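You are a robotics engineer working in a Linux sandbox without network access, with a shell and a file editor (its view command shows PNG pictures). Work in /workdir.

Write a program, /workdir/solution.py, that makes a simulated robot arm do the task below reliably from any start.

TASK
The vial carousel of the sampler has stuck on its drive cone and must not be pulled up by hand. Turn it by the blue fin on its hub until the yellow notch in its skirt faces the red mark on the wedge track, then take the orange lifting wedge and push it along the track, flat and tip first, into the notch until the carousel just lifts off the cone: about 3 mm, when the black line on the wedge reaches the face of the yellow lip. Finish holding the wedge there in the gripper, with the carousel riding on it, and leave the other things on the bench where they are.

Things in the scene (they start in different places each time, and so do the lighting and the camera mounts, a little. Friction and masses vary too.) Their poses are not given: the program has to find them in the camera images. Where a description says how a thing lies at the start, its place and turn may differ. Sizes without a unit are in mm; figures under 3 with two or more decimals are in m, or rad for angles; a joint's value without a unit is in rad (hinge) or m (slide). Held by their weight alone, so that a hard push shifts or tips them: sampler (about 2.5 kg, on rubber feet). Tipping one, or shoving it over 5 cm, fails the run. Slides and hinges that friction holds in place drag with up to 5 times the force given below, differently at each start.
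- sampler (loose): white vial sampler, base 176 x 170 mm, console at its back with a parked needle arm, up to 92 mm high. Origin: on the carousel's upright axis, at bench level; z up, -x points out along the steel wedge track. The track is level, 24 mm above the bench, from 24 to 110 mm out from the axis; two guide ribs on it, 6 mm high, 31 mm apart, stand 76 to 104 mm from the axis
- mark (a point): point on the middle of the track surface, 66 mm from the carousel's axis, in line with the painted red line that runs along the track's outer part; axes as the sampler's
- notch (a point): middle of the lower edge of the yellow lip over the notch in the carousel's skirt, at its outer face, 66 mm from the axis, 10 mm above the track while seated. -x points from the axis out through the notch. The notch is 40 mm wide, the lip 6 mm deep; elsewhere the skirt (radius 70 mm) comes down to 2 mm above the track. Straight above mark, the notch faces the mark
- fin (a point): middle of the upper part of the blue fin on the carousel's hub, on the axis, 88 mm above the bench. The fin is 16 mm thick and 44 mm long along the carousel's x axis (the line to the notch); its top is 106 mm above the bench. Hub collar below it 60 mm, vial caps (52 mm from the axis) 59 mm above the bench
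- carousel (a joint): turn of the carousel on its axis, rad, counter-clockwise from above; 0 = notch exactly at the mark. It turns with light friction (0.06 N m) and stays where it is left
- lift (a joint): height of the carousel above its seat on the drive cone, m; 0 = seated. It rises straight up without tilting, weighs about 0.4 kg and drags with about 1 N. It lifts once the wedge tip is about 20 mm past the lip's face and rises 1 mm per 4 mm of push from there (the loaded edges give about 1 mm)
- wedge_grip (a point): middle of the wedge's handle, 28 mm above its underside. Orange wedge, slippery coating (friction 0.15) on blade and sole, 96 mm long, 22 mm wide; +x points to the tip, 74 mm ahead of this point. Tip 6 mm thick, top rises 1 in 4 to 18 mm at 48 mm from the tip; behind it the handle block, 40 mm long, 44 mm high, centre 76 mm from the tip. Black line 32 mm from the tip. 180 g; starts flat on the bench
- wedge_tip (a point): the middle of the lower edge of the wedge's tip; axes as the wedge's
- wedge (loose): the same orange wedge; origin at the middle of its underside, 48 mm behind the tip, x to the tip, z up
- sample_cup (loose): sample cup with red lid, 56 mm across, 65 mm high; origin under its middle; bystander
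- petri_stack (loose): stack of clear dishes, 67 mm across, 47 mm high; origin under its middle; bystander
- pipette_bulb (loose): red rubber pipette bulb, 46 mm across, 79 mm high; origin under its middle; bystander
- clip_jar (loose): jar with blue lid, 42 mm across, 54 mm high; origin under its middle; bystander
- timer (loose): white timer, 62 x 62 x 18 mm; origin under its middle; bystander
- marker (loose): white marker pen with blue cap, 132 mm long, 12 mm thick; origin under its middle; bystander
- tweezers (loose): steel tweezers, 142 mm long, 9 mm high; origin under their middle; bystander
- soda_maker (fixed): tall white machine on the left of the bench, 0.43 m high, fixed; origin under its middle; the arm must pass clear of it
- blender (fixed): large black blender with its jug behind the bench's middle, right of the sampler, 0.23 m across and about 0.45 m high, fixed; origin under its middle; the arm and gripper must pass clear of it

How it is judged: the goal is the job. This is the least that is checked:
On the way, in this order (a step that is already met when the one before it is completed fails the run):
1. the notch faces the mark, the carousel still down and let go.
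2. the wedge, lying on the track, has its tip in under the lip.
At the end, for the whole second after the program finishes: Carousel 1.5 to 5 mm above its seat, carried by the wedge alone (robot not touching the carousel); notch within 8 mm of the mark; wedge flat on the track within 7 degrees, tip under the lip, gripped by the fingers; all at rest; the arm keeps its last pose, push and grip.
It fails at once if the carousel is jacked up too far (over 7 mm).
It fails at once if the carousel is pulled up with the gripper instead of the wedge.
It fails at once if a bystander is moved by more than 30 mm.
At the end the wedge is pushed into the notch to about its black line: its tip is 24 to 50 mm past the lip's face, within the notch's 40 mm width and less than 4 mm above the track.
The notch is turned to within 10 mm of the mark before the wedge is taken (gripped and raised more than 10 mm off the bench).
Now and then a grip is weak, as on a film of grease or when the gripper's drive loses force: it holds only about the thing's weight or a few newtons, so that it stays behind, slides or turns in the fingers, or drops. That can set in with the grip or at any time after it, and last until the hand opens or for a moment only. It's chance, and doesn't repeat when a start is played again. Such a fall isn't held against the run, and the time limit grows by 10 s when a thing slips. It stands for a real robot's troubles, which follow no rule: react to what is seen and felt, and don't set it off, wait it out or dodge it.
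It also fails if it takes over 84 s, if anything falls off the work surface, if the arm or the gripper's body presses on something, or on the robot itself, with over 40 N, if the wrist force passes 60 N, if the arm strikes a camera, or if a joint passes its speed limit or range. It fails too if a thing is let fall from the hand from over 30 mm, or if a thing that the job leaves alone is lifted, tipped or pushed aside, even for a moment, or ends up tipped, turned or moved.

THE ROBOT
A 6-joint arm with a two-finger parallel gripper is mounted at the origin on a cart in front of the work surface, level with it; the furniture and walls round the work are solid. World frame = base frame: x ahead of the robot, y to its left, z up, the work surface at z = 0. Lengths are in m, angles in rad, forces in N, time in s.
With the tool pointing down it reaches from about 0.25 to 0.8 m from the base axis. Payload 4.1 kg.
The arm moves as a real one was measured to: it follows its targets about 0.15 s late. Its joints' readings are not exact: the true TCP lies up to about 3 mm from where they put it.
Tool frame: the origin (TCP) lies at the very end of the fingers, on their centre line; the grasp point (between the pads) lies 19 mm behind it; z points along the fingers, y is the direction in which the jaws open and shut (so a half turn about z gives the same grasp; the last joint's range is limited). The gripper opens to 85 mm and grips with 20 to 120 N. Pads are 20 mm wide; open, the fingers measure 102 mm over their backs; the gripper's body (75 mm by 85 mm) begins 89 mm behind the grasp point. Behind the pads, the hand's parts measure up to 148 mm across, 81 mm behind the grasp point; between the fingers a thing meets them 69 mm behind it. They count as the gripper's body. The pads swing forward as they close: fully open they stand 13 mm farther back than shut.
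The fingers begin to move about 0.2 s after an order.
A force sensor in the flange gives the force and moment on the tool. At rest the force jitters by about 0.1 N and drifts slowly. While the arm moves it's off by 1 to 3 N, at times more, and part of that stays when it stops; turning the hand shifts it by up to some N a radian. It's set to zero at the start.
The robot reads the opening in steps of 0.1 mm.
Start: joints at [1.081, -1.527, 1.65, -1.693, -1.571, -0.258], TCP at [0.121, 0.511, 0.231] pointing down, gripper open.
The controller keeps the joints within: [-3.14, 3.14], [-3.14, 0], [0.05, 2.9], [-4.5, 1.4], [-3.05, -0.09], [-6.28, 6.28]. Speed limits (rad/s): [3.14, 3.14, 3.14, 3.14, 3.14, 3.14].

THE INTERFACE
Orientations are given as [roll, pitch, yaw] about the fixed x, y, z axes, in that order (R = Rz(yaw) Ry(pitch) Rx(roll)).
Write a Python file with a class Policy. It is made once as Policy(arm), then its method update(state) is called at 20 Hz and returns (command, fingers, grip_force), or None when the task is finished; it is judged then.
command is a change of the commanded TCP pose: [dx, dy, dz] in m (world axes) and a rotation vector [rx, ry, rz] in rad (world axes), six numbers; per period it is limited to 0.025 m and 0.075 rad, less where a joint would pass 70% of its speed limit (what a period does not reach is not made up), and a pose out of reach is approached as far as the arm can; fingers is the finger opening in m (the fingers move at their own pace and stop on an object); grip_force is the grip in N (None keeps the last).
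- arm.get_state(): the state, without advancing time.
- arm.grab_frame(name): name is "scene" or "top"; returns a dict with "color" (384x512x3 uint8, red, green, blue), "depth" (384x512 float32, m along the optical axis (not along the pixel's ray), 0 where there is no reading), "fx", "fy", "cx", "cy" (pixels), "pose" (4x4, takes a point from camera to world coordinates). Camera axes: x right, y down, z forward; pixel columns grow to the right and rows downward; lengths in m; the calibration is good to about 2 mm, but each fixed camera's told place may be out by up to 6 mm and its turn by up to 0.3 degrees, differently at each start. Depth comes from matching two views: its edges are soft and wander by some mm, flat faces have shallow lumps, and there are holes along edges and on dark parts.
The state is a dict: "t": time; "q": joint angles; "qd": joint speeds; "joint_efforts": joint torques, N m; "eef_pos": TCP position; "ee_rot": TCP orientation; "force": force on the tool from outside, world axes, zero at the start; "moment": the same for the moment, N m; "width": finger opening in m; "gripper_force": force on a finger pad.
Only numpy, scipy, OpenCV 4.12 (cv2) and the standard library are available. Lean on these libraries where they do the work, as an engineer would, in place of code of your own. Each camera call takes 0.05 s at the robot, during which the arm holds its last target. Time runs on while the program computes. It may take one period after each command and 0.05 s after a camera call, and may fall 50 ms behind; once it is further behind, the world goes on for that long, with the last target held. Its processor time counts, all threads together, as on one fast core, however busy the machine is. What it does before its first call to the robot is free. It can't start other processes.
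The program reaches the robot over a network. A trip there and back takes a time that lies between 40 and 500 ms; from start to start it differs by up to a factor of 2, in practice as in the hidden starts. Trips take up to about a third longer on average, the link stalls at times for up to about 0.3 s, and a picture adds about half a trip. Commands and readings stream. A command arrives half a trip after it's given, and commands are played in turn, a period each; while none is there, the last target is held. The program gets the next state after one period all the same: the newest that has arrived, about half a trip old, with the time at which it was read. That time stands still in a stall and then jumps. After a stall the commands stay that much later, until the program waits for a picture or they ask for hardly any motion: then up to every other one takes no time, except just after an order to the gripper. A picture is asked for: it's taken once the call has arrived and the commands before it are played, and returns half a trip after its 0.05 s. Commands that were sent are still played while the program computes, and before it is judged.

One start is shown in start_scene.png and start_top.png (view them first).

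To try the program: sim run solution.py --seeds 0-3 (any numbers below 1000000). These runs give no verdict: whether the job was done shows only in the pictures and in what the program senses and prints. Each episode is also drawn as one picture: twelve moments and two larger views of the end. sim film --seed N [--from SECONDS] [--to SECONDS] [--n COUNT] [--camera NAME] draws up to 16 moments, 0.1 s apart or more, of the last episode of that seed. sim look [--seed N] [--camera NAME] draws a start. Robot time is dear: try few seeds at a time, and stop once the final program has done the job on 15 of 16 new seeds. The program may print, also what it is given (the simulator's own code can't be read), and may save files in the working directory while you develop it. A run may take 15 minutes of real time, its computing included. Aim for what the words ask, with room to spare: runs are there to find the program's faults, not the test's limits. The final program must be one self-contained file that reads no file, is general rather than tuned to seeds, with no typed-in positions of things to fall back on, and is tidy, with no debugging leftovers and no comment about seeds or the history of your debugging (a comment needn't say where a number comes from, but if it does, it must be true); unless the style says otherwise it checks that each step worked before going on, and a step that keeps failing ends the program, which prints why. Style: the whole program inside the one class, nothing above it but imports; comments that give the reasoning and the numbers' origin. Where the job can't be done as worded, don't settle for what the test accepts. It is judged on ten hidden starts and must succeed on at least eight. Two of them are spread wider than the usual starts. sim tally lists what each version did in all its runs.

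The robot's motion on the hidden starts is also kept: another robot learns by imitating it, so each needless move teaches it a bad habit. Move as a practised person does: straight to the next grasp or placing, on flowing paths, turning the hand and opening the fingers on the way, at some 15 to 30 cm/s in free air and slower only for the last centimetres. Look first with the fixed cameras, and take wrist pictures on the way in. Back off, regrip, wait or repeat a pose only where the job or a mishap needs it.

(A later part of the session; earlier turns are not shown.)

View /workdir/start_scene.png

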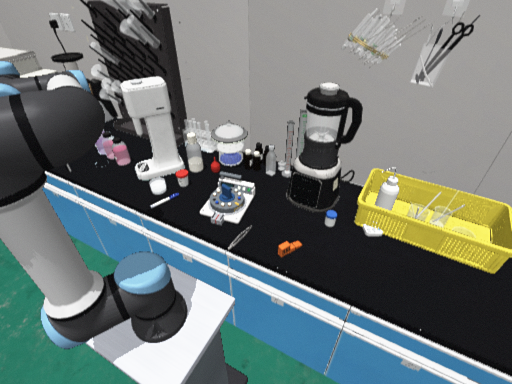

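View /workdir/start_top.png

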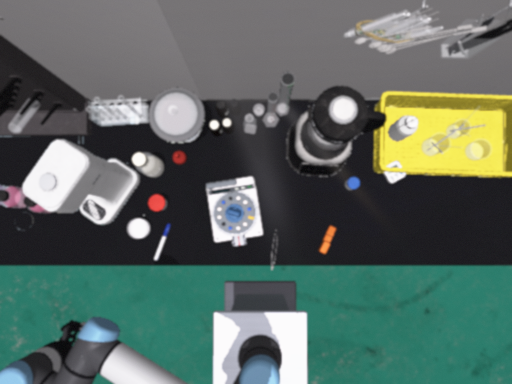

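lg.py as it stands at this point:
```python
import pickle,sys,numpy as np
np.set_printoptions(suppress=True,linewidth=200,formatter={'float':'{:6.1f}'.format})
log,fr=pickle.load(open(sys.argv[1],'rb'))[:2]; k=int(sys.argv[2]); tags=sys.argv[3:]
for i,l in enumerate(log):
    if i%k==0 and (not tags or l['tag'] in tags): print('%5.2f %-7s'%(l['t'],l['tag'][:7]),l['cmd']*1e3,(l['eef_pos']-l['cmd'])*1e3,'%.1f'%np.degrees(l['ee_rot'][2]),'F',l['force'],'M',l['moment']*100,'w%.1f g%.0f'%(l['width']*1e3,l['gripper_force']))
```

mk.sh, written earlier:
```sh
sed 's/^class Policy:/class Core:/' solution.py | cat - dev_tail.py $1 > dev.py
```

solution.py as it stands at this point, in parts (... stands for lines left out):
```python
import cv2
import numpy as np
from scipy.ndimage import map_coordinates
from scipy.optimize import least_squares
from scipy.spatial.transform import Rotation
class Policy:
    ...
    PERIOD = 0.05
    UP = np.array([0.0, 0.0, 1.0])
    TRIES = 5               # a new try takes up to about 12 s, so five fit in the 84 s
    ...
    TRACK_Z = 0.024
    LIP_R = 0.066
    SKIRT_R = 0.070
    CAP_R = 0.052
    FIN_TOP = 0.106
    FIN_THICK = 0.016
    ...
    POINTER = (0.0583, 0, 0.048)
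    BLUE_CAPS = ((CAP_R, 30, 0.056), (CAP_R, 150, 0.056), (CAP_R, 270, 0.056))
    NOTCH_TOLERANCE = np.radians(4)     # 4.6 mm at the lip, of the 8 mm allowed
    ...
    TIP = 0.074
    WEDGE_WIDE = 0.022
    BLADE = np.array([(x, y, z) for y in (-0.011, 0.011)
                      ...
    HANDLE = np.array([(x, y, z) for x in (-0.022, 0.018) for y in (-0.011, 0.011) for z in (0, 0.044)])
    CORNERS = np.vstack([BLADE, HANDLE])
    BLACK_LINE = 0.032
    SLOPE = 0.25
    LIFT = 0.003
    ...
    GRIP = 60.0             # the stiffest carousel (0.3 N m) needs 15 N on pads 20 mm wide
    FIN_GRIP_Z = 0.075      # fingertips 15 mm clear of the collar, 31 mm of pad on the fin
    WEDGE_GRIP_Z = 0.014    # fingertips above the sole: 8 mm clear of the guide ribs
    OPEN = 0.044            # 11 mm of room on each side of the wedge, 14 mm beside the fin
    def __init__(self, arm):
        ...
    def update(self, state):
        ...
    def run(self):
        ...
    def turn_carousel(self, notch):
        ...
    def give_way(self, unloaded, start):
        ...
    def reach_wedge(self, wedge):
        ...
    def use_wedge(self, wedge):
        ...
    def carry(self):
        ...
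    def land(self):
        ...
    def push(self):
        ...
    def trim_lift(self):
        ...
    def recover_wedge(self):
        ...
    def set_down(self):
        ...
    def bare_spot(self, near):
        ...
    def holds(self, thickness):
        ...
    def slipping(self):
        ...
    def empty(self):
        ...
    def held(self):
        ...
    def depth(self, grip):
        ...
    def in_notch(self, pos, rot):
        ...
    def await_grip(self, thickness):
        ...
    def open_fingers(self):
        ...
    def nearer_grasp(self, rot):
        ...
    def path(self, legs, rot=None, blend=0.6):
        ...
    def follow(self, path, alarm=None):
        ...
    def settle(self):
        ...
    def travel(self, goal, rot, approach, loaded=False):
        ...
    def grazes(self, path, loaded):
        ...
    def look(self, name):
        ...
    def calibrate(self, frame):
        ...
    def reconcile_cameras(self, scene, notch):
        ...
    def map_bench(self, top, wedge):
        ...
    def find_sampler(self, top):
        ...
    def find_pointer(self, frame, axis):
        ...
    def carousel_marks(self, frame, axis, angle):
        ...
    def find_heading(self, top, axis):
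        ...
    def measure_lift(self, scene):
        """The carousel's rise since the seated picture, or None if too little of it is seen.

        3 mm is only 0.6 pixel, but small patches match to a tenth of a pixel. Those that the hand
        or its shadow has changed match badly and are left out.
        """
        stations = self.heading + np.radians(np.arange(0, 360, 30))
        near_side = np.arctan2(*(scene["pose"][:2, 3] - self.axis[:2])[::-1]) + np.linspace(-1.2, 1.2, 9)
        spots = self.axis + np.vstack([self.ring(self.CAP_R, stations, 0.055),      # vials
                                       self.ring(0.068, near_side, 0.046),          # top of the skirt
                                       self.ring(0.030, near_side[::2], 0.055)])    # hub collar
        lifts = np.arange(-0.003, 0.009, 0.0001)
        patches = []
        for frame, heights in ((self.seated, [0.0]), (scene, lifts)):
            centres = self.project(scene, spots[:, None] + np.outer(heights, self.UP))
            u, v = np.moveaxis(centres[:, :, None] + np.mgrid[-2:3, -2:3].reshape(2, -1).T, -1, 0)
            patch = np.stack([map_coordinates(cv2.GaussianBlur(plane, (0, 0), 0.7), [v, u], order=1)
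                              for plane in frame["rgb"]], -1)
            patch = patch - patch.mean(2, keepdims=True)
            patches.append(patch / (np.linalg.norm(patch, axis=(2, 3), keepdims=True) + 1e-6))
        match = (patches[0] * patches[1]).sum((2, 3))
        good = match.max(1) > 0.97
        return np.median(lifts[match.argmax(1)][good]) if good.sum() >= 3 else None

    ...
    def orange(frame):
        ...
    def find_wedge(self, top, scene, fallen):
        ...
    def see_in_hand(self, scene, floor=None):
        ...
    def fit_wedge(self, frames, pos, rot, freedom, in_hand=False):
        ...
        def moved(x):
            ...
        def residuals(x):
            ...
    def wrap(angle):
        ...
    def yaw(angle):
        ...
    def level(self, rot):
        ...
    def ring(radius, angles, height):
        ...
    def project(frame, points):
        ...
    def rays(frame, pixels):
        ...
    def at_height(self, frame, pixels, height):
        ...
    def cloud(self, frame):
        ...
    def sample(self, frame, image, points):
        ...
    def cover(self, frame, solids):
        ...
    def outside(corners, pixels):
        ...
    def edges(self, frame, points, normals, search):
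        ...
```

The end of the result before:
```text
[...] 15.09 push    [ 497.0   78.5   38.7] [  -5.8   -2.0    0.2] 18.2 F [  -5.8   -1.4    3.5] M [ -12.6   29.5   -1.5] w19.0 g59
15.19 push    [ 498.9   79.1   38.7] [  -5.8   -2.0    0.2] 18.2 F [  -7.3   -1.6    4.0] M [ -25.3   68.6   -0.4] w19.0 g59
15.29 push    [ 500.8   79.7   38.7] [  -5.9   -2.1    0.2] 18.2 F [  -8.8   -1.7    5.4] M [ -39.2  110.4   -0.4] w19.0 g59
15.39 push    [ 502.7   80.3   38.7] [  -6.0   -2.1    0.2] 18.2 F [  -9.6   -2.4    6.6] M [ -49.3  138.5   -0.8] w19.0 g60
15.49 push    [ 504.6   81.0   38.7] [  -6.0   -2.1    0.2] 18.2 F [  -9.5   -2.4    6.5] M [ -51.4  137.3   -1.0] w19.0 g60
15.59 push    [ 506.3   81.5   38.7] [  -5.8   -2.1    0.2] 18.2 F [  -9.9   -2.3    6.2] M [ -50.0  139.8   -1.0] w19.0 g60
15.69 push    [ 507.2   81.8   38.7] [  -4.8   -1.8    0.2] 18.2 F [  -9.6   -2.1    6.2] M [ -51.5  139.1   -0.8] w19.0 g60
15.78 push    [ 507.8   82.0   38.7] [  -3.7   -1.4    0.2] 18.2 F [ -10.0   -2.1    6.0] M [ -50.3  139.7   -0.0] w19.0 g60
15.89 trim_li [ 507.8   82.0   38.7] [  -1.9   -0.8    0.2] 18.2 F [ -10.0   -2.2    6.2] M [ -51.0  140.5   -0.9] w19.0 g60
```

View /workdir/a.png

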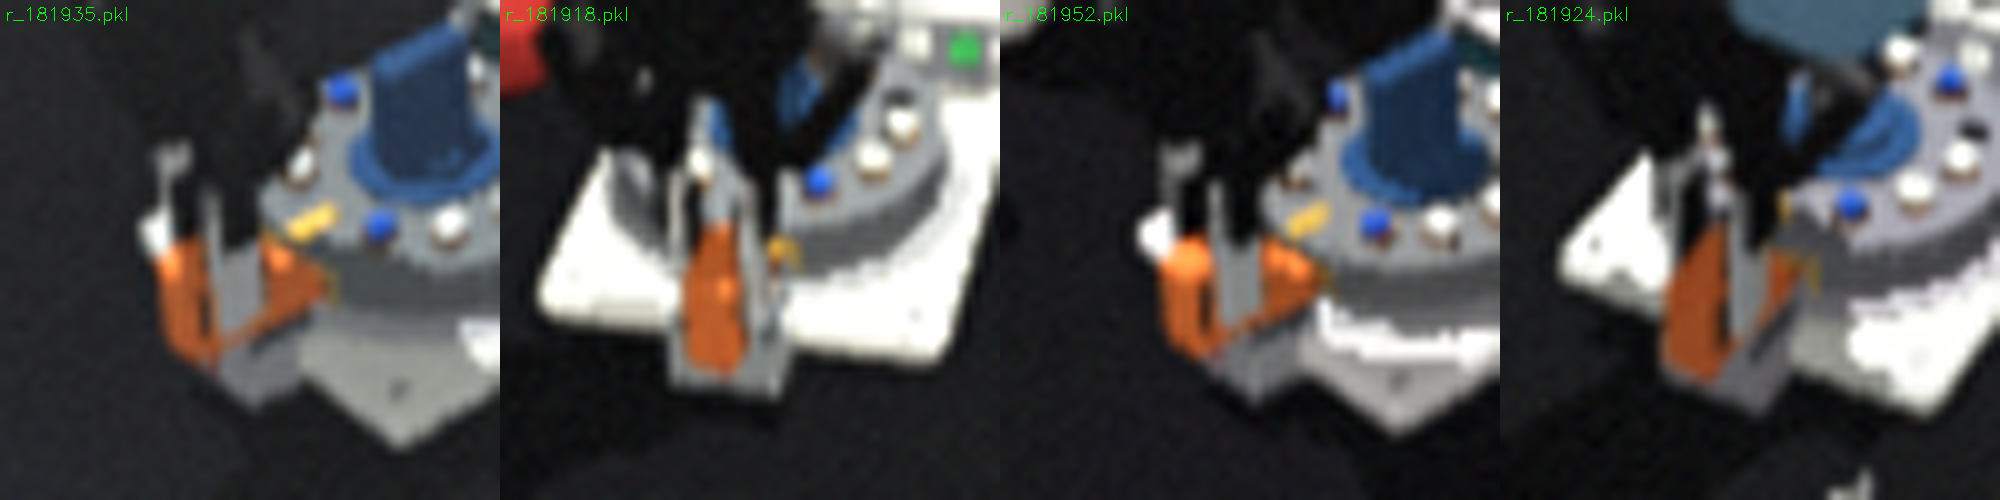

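```bash
cd /workdir; cat > lf.py <<'E'
import sys,pickle,numpy as np,cv2
from scipy.spatial.transform import Rotation
np.set_printoptions(precision=1,suppress=True,linewidth=220)
src=open('solution.py').read().replace("        good = match.max(1) > 0.97\n","        good = match.max(1) > 0.97\n        self.dbg=np.where(good,lifts[match.argmax(1)]*1e3,np.nan)\n"); exec(src)
for k in sys.argv[1:]:
    log,fr=pickle.load(open(k,'rb')); S=[dict(f,rgb=cv2.split(f['color'].astype(np.float32))) for f in fr if f['name']=='scene']
    p=Policy(None); p.seated=[f for f in S if f['tag']=='>carry'][-1]; f=S[-1]; p.axis=f['axis']; p.heading=f['heading']
    L=[l for l in log if l['tag']=='push']; L=[l for l in L if l['t']>L[-1]['t']-3]; left=p.yaw(p.heading).apply([0,1,0]); m=np.array([l['moment']@left for l in L]); d=np.array([p.depth(l['eef_pos']) for l in L])
    m-=np.median(m[(d>0)&(d<.01)]); top=np.median(m[-3:]); a,b=d[(d>.005)&(m>.25*top)][0],d[(d>.005)&(m>.93*top)][0]
    print(k,'seen %.2f'%(p.measure_lift(f)*1e3),'felt %.2f'%((p.depth(f['pos'])-b)*250),'load %.2f at %.1f %.1f'%(top,a*1e3,b*1e3)); print('    ',' '.join('-' if np.isnan(x) else '%.1f'%x for x in p.dbg))
E
python3 lf.py data/r_181935.pkl data/r_181918.pkl data/r_181952.pkl data/r_181924.pkl
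cat > inj.py <<'E'
    done=0
    def inject(s,r):
        # forced drop: the fingers open for a moment
        if s.done==0 and s.tag==TAG and s.n==N: s.done=1; print('  INJECT',s.state['t'])
        if 0<s.done<=6: s.done+=1; return r[0],.026,r[2]
        return r
E
run(){ (cat inj.py; echo "TAG='$1';N=$2") > i.py; sh mk.sh i.py; sim run dev.py --seeds $3; }; run '>carry' 16 4; run land 3 5;  run '>carry' 22 6
```

```text
data/r_181935.pkl seen 2.90 felt 3.19 load 1.96 at 17.9 23.5
     3.1 3.6 2.9 - - - 3.1 - 3.2 2.9 2.3 2.4 - - - - - 3.1 2.0 2.8 0.7 3.3 2.3 3.8 3.4 1.6
data/r_181918.pkl seen 3.80 felt 2.93 load 1.32 at 18.3 23.1
     - - - - - - - - - - - - - - - - - 4.0 3.2 2.7 3.8 - - - 6.1 -
data/r_181952.pkl seen 2.85 felt 2.98 load 1.48 at 17.7 22.7
     2.8 3.2 2.9 - - - - 2.4 2.6 3.1 - 3.5 - - - 3.1 2.6 3.3 2.8 3.0 1.8 3.9 2.6 1.3 2.2 3.2
data/r_181924.pkl seen 2.75 felt 2.84 load 1.46 at 19.9 24.7
     - - - - - - - - 3.1 3.1 - 2.2 - - - - - 3.4 3.1 2.4 -0.2 - - 0.1 2.3 3.9
seed 4: stopped at 17.00 s: the arm or the gripper's body pressed on something with over 40 N (gripper body on tweezers_c0) (17.0 s, 0.37 s of it while the program computed)
  peaks (forces smoothed over 0.04 s; joint_speed as a share of its limit): {'wrist_N': 52.05, 'joint_speed': 0.54}
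  printed:
      sampler (array([566.4, 167.4,   0. ]), array([-17.1,  54.7]))
      fit [ 428.6 -340.9    0. ] [ 0.   0.  19.5] d [-1.5  0.4  0. ] mis 0.051
      sampler (array([564.5, 170.1,   0. ]), array([-17.1,   0.1]))
      INJECT 11.0417
    Taking the wedge again: it slipped on the way
      fit [ 415.7 -212.    13. ] [-91.4  -0.2   6.7] d [16.  -2.  -5.7] mis 0.027
seed 4 drawn, picture: /workdir/pics/film_11_4.png
1 run
seed 5: ran (31.02 s, 0.47 s of it while the program computed)
  peaks (forces smoothed over 0.04 s; joint_speed as a share of its limit): {'wrist_N': 14.33, 'joint_speed': 0.28}
  printed:
      sampler (array([550.3,  59.8,   0. ]), array([-8.8, 31. ]))
      fit [ 454.6 -367.3    0. ] [  0.    0.  -42.6] d [0.3 0.9 0. ] mis 0.042
      sampler (array([549.8,  62.2,   0. ]), array([-8.8,  0.5]))
      fit [401.3  85.7  31.1] [ 0.  -2.5 -8.8] d [-0.4  0.3 -1.9] mis 0.025
      INJECT 13.2583
    Taking the wedge again: it slipped over the track
      fit [339.   99.8  -2.9] [  0.    0.2 -11.1] d [-2.8 -0.6 -2.9] mis 0.040
      fit [338.3  99.2   0. ] [  0.    0.  -11.3] d [-0.5 -0.7  0. ] mis 0.051
      fit [401.5  85.5  30.8] [ 0.  -1.3 -8.8] d [-0.1  0.2 -2.2] mis 0.029
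      fit [432.7  79.8  24. ] [ 0.   0.  -8.5] d [-10.5  -0.6  -0. ] mis 0.026
    Taking the wedge again: it has shifted in the fingers
      fit [433.2  80.1  24. ] [ 0.   0.  -8.2] d [-10.   -0.2  -0. ] mis 0.031
      fit [433.7  79.   24. ] [ 0.   0.  -6.7] d [ 0.6 -1.  -0. ] mis 0.015
      lift -0.0 cmd depth 22.0 z 38.0
      fit [442.   77.5  24. ] [ 0.   0.  -8.5] d [-0.3 -1.4 -0. ] mis 0.016
      lift 1.2 cmd depth 31.4 z 38.0
      fit [448.5  76.6  24. ] [ 0.   0.  -7.7] d [-1.  -1.3 -0. ] mis 0.021
      lift 3.2 cmd depth 38.6 z 38.0
    Done: the wedge is 38 mm in, the carousel 3.2 mm up
       >turn_ca 0.0, await_gr 3.9, turn_car 4.5, open_fin 5.7, >reach_w 6.2, reach_we 9.2, await_gr 9.3, >carry 9.8, land 12.9, set_down 13.7, open_fin 14.2, recover_ 14.8, >reach_w 16.3, reach_we 18.8, await_gr 18.9, >carry 19.4, land 20.8, push 22.4, trim_lif 24.7, open_fin 24.9, >reach_w 25.6, reach_we 26.3, await_gr 26.4, trim_lif 26.9, run 29.3
       data/r_184006.pkl
seed 5 drawn, picture: /workdir/pics/film_12_5.png
1 run
seed 6: stopped at 16.84 s: the arm or the gripper's body pressed on something with over 40 N (gripper body on worktop_c3) (16.84 s, 0.38 s of it while the program computed)
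  peaks (forces smoothed over 0.04 s; joint_speed as a share of its limit): {'wrist_N': 52.01, 'joint_speed': 0.6}
  printed:
      sampler (array([584.2, 139.5,   0. ]), array([-4.9, 71. ]))
      fit [ 467.8 -261.5    0. ] [0. 0. 8.] d [-2.7  1.2  0. ] mis 0.030
      sampler (array([584.1, 138.2,   0. ]), array([-4.8,  0.3]))
      INJECT 11.0917
    Taking the wedge again: it slipped on the way
      fit [439.5 -74.   13.2] [-90.    1.2   5.4] d [17.2 -2.2 -3.9] mis 0.046
seed 6 drawn, picture: /workdir/pics/film_13_6.png
1 run
```

View /workdir/pics/film_13_6.png

```bash
cd /workdir; python3 lg.py data/r_184006.pkl 2 | awk '$1>19.2'
```

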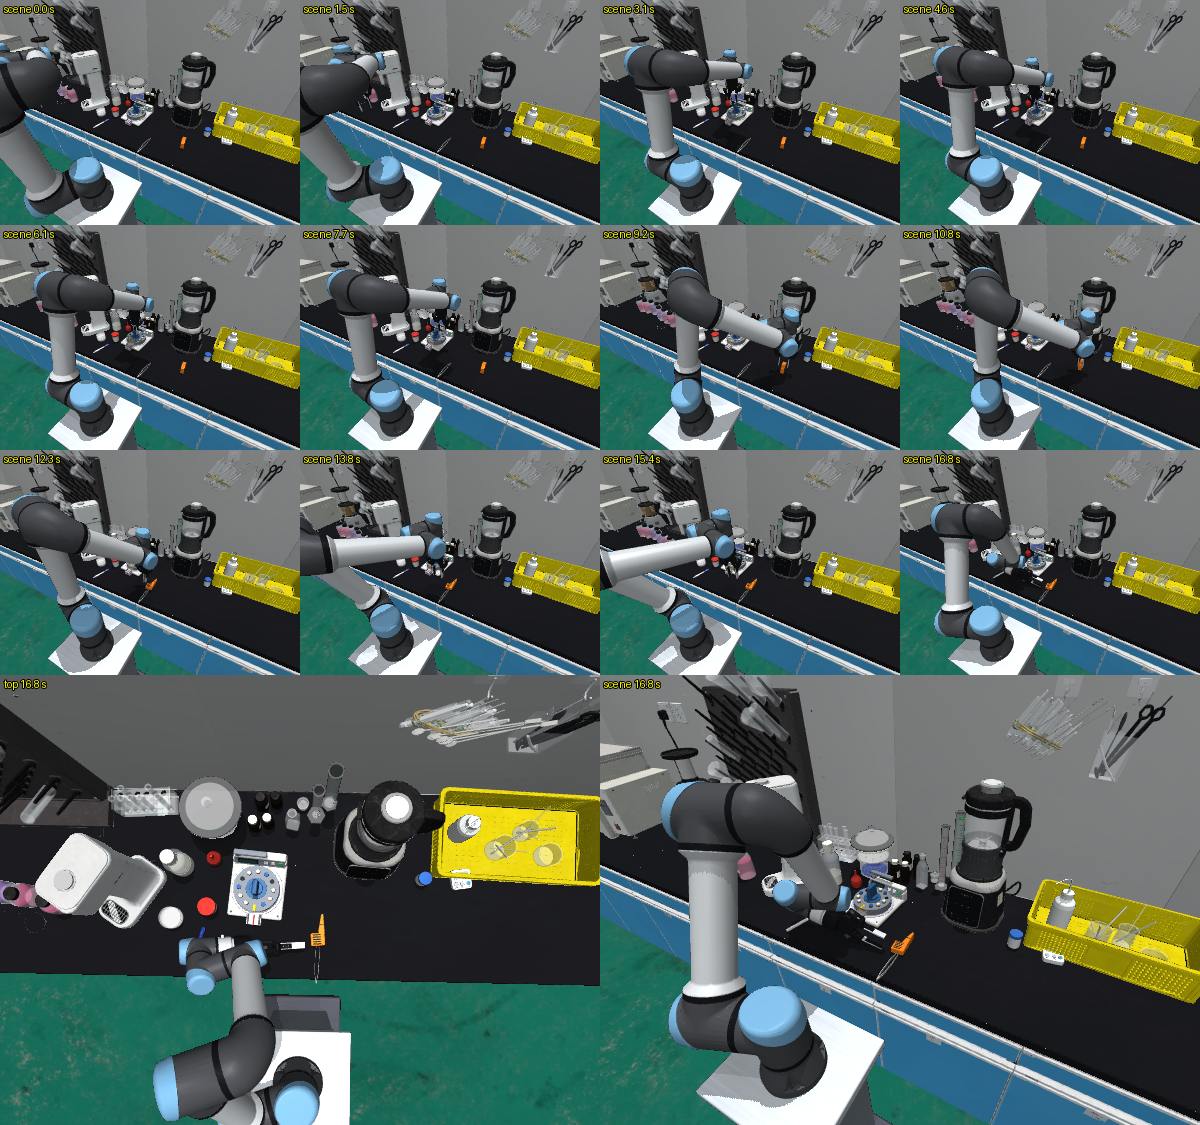

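```text
19.23 await_g [ 338.3   99.2   14.0] [  -0.0   -0.0    0.1] -11.3 F [   3.2   -1.7    0.2] M [  -9.3  -18.5   -9.1] w40.5 g0
19.32 await_g [ 338.3   99.2   14.0] [  -0.0   -0.0    0.0] -11.3 F [   3.4   -1.5    0.4] M [  -9.8  -18.9   -9.5] w25.5 g0
19.43 >carry  [ 338.3   99.2   14.3] [   0.4   -0.0    0.0] -11.3 F [   2.7   -1.6    8.1] M [  -8.9    1.5  -11.0] w19.0 g59
19.52 >carry  [ 338.3   99.2   16.4] [   0.4   -0.0   -2.1] -11.3 F [   2.9   -1.7    7.9] M [  -9.0    1.9  -10.0] w19.0 g59
19.62 >carry  [ 338.8   99.1   21.8] [   0.0    0.1   -7.5] -11.3 F [   2.8   -1.2    7.7] M [  -9.4   -3.1  -10.9] w19.0 g59
19.73 >carry  [ 341.8   98.3   30.3] [  -3.2    0.8  -15.9] -11.3 F [   3.9   -1.6    0.5] M [ -11.2  -28.2  -10.7] w18.9 g59
19.82 >carry  [ 350.0   96.3   39.9] [ -11.8    2.8  -24.5] -11.3 F [   3.7   -1.9   -1.9] M [ -10.8  -18.6   -9.4] w18.9 g59
19.93 >carry  [ 362.7   93.3   47.5] [ -24.3    5.8  -28.4] -11.3 F [   3.6   -1.9   -2.3] M [ -12.6  -16.6  -10.1] w18.9 g59
20.02 >carry  [ 376.2   90.1   51.6] [ -36.1    8.6  -26.6] -11.2 F [   3.1   -2.3   -2.1] M [ -12.4  -11.3  -10.3] w18.9 g59
20.12 >carry  [ 386.3   87.9   52.5] [ -41.0    9.6  -19.0] -10.9 F [   2.1   -1.9   -1.5] M [  -7.4   -8.3   -9.6] w18.9 g59
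20.22 >carry  [ 392.6   86.7   51.3] [ -37.6    8.5   -9.4] -10.4 F [   2.7   -1.7   -1.8] M [ -10.3  -10.2   -7.2] w18.9 g59
20.32 >carry  [ 396.7   86.0   49.5] [ -28.3    6.0   -1.0] -9.7 F [   4.0   -1.8   -1.4] M [ -10.7  -17.1   -8.2] w18.9 g59
20.42 >carry  [ 399.5   85.6   48.0] [ -20.7    4.0    3.1] -9.3 F [   3.5   -2.0   -2.0] M [ -13.6  -22.8   -8.4] w18.9 g59
20.52 >carry  [ 401.1   85.3   47.3] [ -13.1    2.3    4.2] -9.0 F [   3.5   -1.5   -1.1] M [ -12.6  -22.3   -8.6] w18.9 g59
20.62 >carry  [ 401.6   85.3   47.0] [  -8.0    1.3    3.3] -8.9 F [   3.0   -1.8   -1.9] M [ -12.6  -19.1   -7.2] w18.9 g59
20.73 >carry  [ 401.6   85.3   47.0] [  -4.3    0.7    1.8] -8.9 F [   3.1   -2.6   -1.3] M [ -11.1  -18.4   -8.0] w18.9 g59
21.12 land    [ 401.6   85.3   45.7] [  -0.2    0.0    1.2] -8.8 F [   3.0   -1.6   -1.3] M [ -10.6  -15.9   -9.0] w18.9 g59
21.21 land    [ 401.6   85.3   43.9] [  -0.1    0.0    2.9] -8.8 F [   3.2   -2.0   -1.3] M [ -10.8  -16.6   -9.1] w18.9 g59
21.32 land    [ 401.6   85.3   41.7] [  -0.1    0.0    5.1] -8.8 F [   3.6   -1.8   -1.3] M [ -11.0  -17.0   -8.9] w18.9 g59
21.42 land    [ 401.6   85.3   40.4] [  -0.1    0.0    5.6] -8.8 F [   3.2   -1.5   -1.0] M [  -8.1  -17.6   -9.3] w19.9 g39
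21.52 land    [ 401.6   85.3   39.8] [  -0.1    0.0    4.8] -8.8 F [   3.7   -1.9   -1.2] M [ -10.2  -19.3  -10.4] w20.0 g39
21.62 land    [ 401.6   85.3   39.4] [  -0.1    0.0    3.3] -8.8 F [   3.3   -1.9   -1.0] M [  -8.7  -18.9  -10.4] w20.0 g38
21.72 land    [ 401.6   85.3   39.0] [  -0.1    0.0    2.1] -8.8 F [   3.4   -1.7   -1.3] M [  -8.7  -18.1  -10.3] w20.0 g38
21.82 land    [ 401.6   85.3   38.6] [  -0.1   -0.0    1.5] -8.8 F [   3.5   -1.6   -1.3] M [  -9.6  -18.8   -9.9] w20.0 g38
21.92 land    [ 401.6   85.3   38.2] [  -0.1    0.0    1.4] -8.8 F [   3.5   -1.5   -1.3] M [  -7.8  -19.0  -11.0] w20.0 g38
22.02 land    [ 401.6   85.3   37.8] [  -0.1    0.0    1.3] -8.8 F [   3.7   -1.7   -1.2] M [ -10.2  -18.4  -10.3] w20.0 g38
22.11 land    [ 401.6   85.3   37.4] [  -0.1    0.0    1.4] -8.8 F [   3.4   -1.4   -0.2] M [  -8.8  -18.3  -10.1] w20.0 g38
22.22 land    [ 401.6   85.3   37.0] [  -0.0    0.0    1.4] -8.8 F [   3.5   -1.6   -0.1] M [  -9.9  -18.1   -9.9] w20.0 g38
22.32 land    [ 401.6   85.3   36.6] [  -0.0   -0.0    1.4] -8.8 F [   3.2   -1.2    0.2] M [  -7.7  -16.5  -12.0] w20.0 g38
22.42 push    [ 401.9   85.2   37.6] [  -0.3    0.0    0.0] -8.8 F [   3.4   -1.6    0.3] M [  -8.4  -15.1  -10.7] w20.0 g37
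22.52 push    [ 403.1   85.0   37.6] [  -1.5    0.2   -0.4] -8.8 F [   3.2   -1.8    0.0] M [  -8.5  -13.2  -11.0] w20.0 g37
22.62 push    [ 405.1   84.7   37.6] [  -3.5    0.5   -0.8] -8.8 F [   2.8   -1.5    0.3] M [  -7.7  -12.2   -9.0] w20.0 g37
22.72 push    [ 407.1   84.4   37.6] [  -5.4    0.8   -0.6] -8.8 F [   3.3   -1.5   -1.0] M [  -8.9  -16.5   -9.9] w20.0 g37
22.82 push    [ 409.0   84.1   37.6] [  -6.5    1.0   -0.2] -8.8 F [   3.0   -1.5   -1.3] M [  -8.0  -15.5   -9.5] w20.0 g37
22.92 push    [ 411.0   83.8   37.6] [  -6.9    1.1   -0.1] -8.8 F [   2.8   -1.4   -0.9] M [ -10.6  -12.7   -8.3] w20.0 g37
23.02 push    [ 413.0   83.5   37.6] [  -7.0    1.1   -0.1] -8.8 F [   3.0   -1.5   -0.2] M [  -8.5   -9.2   -9.3] w20.0 g37
23.12 push    [ 415.0   83.2   37.6] [  -7.0    1.1   -0.0] -8.8 F [   2.5   -1.6    0.5] M [  -9.4   -6.8   -8.1] w20.0 g37
23.21 push    [ 416.9   82.9   37.6] [  -7.2    1.1   -0.0] -8.8 F [   2.4   -1.4    0.5] M [  -8.6   -4.9   -9.6] w20.0 g37
23.32 push    [ 418.9   82.6   37.6] [  -7.2    1.1   -0.1] -8.8 F [  -0.7   -0.8    2.1] M [   0.8   73.8   -7.8] w20.0 g37
23.42 push    [ 420.9   82.3   37.6] [  -7.2    1.1   -0.1] -8.8 F [   0.1   -1.2    2.6] M [   0.9   70.4   -7.8] w20.0 g37
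23.52 push    [ 422.9   82.0   37.6] [  -7.0    1.1    0.1] -8.8 F [   1.0   -0.9    3.0] M [  -2.4   35.1   -8.2] w20.0 g38
23.62 push    [ 424.8   81.6   37.6] [  -6.9    1.1    0.1] -8.8 F [   0.8   -1.5    2.9] M [  -4.4   35.6   -8.8] w20.0 g38
23.72 push    [ 426.8   81.3   37.6] [  -7.0    1.1    0.1] -8.8 F [   0.8   -1.6    3.0] M [  -3.8   33.8   -6.9] w20.0 g38
23.81 push    [ 428.8   81.0   37.6] [  -7.1    1.1    0.1] -8.8 F [   1.5   -2.0    2.5] M [  -7.6   27.6   -7.0] w20.0 g39
23.92 push    [ 430.8   80.7   37.6] [  -6.9    1.1    0.1] -8.8 F [   1.6   -1.2    3.2] M [  -4.9   24.7   -8.7] w20.0 g39
24.01 push    [ 432.7   80.4   37.6] [  -7.1    1.1    0.1] -8.8 F [   1.3   -1.5    3.0] M [  -5.8   21.6   -7.8] w20.0 g39
24.12 push    [ 434.7   80.1   37.6] [  -6.9    1.1    0.1] -8.8 F [   1.8   -2.1    2.6] M [  -8.0   19.5   -6.2] w20.0 g39
24.22 push    [ 436.7   79.8   37.6] [  -6.9    1.1    0.1] -8.8 F [   1.7   -1.5    2.7] M [  -6.5   15.2   -8.3] w20.0 g39
24.32 push    [ 438.7   79.5   37.6] [  -6.9    1.1    0.1] -8.8 F [   2.0   -1.4    2.0] M [  -7.2   11.6   -7.2] w20.0 g39
24.42 push    [ 440.7   79.2   37.6] [  -6.9    1.1    0.1] -8.8 F [   2.3   -1.6    1.8] M [  -7.6    8.0   -8.7] w20.0 g39
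24.52 push    [ 442.1   79.0   37.6] [  -6.4    1.0    0.1] -8.8 F [   1.9   -1.9    1.6] M [  -8.7    9.4   -7.8] w20.0 g39
24.62 push    [ 442.9   78.8   37.6] [  -5.2    0.8    0.1] -8.8 F [   1.3   -1.6    2.4] M [  -8.9   32.6   -7.4] w20.0 g39
24.72 trim_li [ 443.1   78.8   37.6] [  -3.6    0.6    0.1] -8.8 F [   0.5   -0.9    3.3] M [  -2.7   60.2   -8.9] w20.0 g39
24.82 trim_li [ 443.1   78.8   37.6] [  -2.1    0.3   -0.0] -8.8 F [   0.3   -1.3    2.1] M [  -3.9   70.8   -9.2] w20.0 g39
25.20 open_fi [ 443.1   78.8   37.6] [  -0.3    0.1   -0.1] -8.8 F [  -0.1   -1.3    1.3] M [  -4.0   76.3   -8.6] w20.0 g39
25.30 open_fi [ 443.1   78.8   37.6] [  -0.3    0.1   -0.1] -8.8 F [   0.0   -1.4    1.2] M [  -3.5   75.5   -9.2] w20.0 g39
25.40 open_fi [ 443.1   78.8   37.6] [  -0.3    0.1   -0.1] -8.8 F [  -0.3   -1.4    1.2] M [  -3.1   76.4  -10.4] w20.0 g39
25.50 open_fi [ 443.1   78.8   37.6] [  -0.3    0.1   -0.1] -8.8 F [  -0.2   -1.4    1.1] M [  -2.8   76.4   -8.8] w20.0 g39
25.60 >reach_ [ 443.0   78.8   37.6] [   0.1   -0.0   -0.0] -8.8 F [   3.1   -1.9   -0.0] M [ -12.0  -18.9   -8.3] w32.2 g0
25.98 >reach_ [ 440.8   79.1   37.7] [   2.3   -0.3   -0.1] -8.8 F [   3.2   -1.8    0.2] M [ -10.2  -18.2   -8.9] w44.0 g0
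26.08 >reach_ [ 436.3   79.7   37.9] [   6.8   -0.9   -0.3] -8.8 F [   2.9   -1.6   -0.1] M [ -11.1  -18.7   -8.2] w44.0 g0
26.18 >reach_ [ 433.6   80.0   38.0] [   9.3   -1.2   -0.4] -8.8 F [   3.3   -1.7    0.1] M [ -10.6  -20.2   -9.0] w44.0 g0
26.28 >reach_ [ 433.2   80.1   38.0] [   8.3   -1.1   -0.3] -8.7 F [   3.5   -1.8   -0.3] M [ -12.1  -23.9   -9.9] w44.0 g0
26.38 await_g [ 433.2   80.1   38.0] [   5.1   -0.7   -0.2] -8.5 F [   4.0   -1.6   -0.1] M [  -9.1  -24.1  -12.9] w44.0 g0
26.48 await_g [ 433.2   80.1   38.0] [   2.2   -0.3   -0.1] -8.3 F [   3.6   -1.5   -0.3] M [ -11.0  -19.3  -11.4] w44.0 g0
26.58 await_g [ 433.2   80.1   38.0] [   0.6   -0.1   -0.0] -8.2 F [   3.8   -1.4   -0.2] M [  -9.8  -20.9  -11.5] w44.0 g0
26.68 await_g [ 433.2   80.1   38.0] [   0.2   -0.0    0.0] -8.2 F [   3.5   -1.4    0.1] M [ -11.1  -23.0  -11.1] w44.0 g0
26.78 await_g [ 433.2   80.1   38.0] [   0.0   -0.0   -0.0] -8.2 F [   3.7   -1.5    0.1] M [  -9.1  -22.1  -11.3] w31.8 g0
26.88 trim_li [ 433.2   80.1   38.0] [   0.2   -0.0    0.2] -8.2 F [  -0.2   -1.1   10.8] M [  -5.2   87.7  -12.0] w19.0 g60
26.98 trim_li [ 433.2   80.1   38.0] [   0.2   -0.0    0.3] -8.2 F [   1.3   -1.4    7.2] M [ -10.8   47.7  -11.0] w19.0 g59
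27.36 trim_li [ 433.5   80.1   38.0] [  -0.1   -0.0    0.3] -8.2 F [   1.4   -0.8    7.1] M [ -10.7   46.8  -12.4] w19.0 g59
27.47 trim_li [ 434.8   79.9   38.0] [  -1.3    0.2    0.3] -8.2 F [   1.2   -1.4    7.2] M [  -9.4   47.0  -10.7] w19.0 g59
27.57 trim_li [ 436.7   79.6   38.0] [  -3.2    0.5    0.3] -8.2 F [   1.1   -1.2    7.6] M [  -9.5   55.8  -11.6] w19.0 g59
27.67 trim_li [ 438.7   79.3   38.0] [  -5.1    0.7    0.3] -8.2 F [  -1.2   -1.1    9.6] M [  -2.3  111.5  -11.1] w19.0 g59
27.77 trim_li [ 440.6   79.0   38.0] [  -6.1    0.9    0.3] -8.2 F [  -1.8   -1.0    9.8] M [   3.2  125.7   -9.9] w19.0 g59
27.87 trim_li [ 442.1   78.8   38.0] [  -6.1    0.9    0.3] -8.2 F [  -3.0   -0.8   10.4] M [   6.2  156.4   -7.5] w19.0 g59
27.97 trim_li [ 442.5   78.8   38.0] [  -4.8    0.7    0.3] -8.2 F [  -3.5   -0.5   12.2] M [  12.4  181.9   -7.8] w19.0 g59
28.07 trim_li [ 442.5   78.8   38.0] [  -2.9    0.5    0.3] -8.2 F [  -4.4   -0.8   12.1] M [  13.4  181.1   -7.5] w19.0 g59
28.17 trim_li [ 442.5   78.8   38.0] [  -1.4    0.3    0.3] -8.2 F [  -4.0   -0.7   11.5] M [  12.1  180.4   -7.1] w19.0 g59
28.56 trim_li [ 442.8   78.7   38.0] [  -0.3    0.1    0.3] -8.2 F [  -4.3   -0.5   12.1] M [  12.5  188.6   -7.3] w19.0 g59
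28.66 trim_li [ 444.1   78.5   38.0] [  -1.6    0.3    0.3] -8.2 F [  -4.0   -0.7   11.8] M [  12.8  190.0   -7.8] w19.0 g59
28.76 trim_li [ 446.0   78.3   38.0] [  -3.5    0.6    0.3] -8.2 F [  -4.5   -0.5   12.2] M [  13.1  197.3   -8.0] w19.0 g59
28.86 trim_li [ 447.9   78.0   38.0] [  -5.2    0.8    0.3] -8.2 F [  -4.1   -0.7   11.7] M [  10.9  184.2   -7.7] w19.0 g59
28.96 trim_li [ 449.3   77.8   38.0] [  -5.7    0.9    0.3] -8.2 F [  -4.1   -0.6   11.6] M [  13.0  184.6   -8.2] w19.0 g59
29.05 trim_li [ 449.6   77.7   38.0] [  -4.8    0.8    0.3] -8.2 F [  -4.2   -0.5   11.6] M [  12.7  185.4   -7.1] w19.0 g59
29.16 trim_li [ 449.6   77.7   38.0] [  -2.9    0.5    0.3] -8.2 F [  -4.1   -0.4   11.8] M [  12.4  184.1   -7.5] w19.0 g59
29.26 trim_li [ 449.6   77.7   38.0] [  -1.3    0.2    0.3] -8.2 F [  -4.0   -0.5   12.1] M [  15.3  182.3   -7.8] w19.0 g59
```

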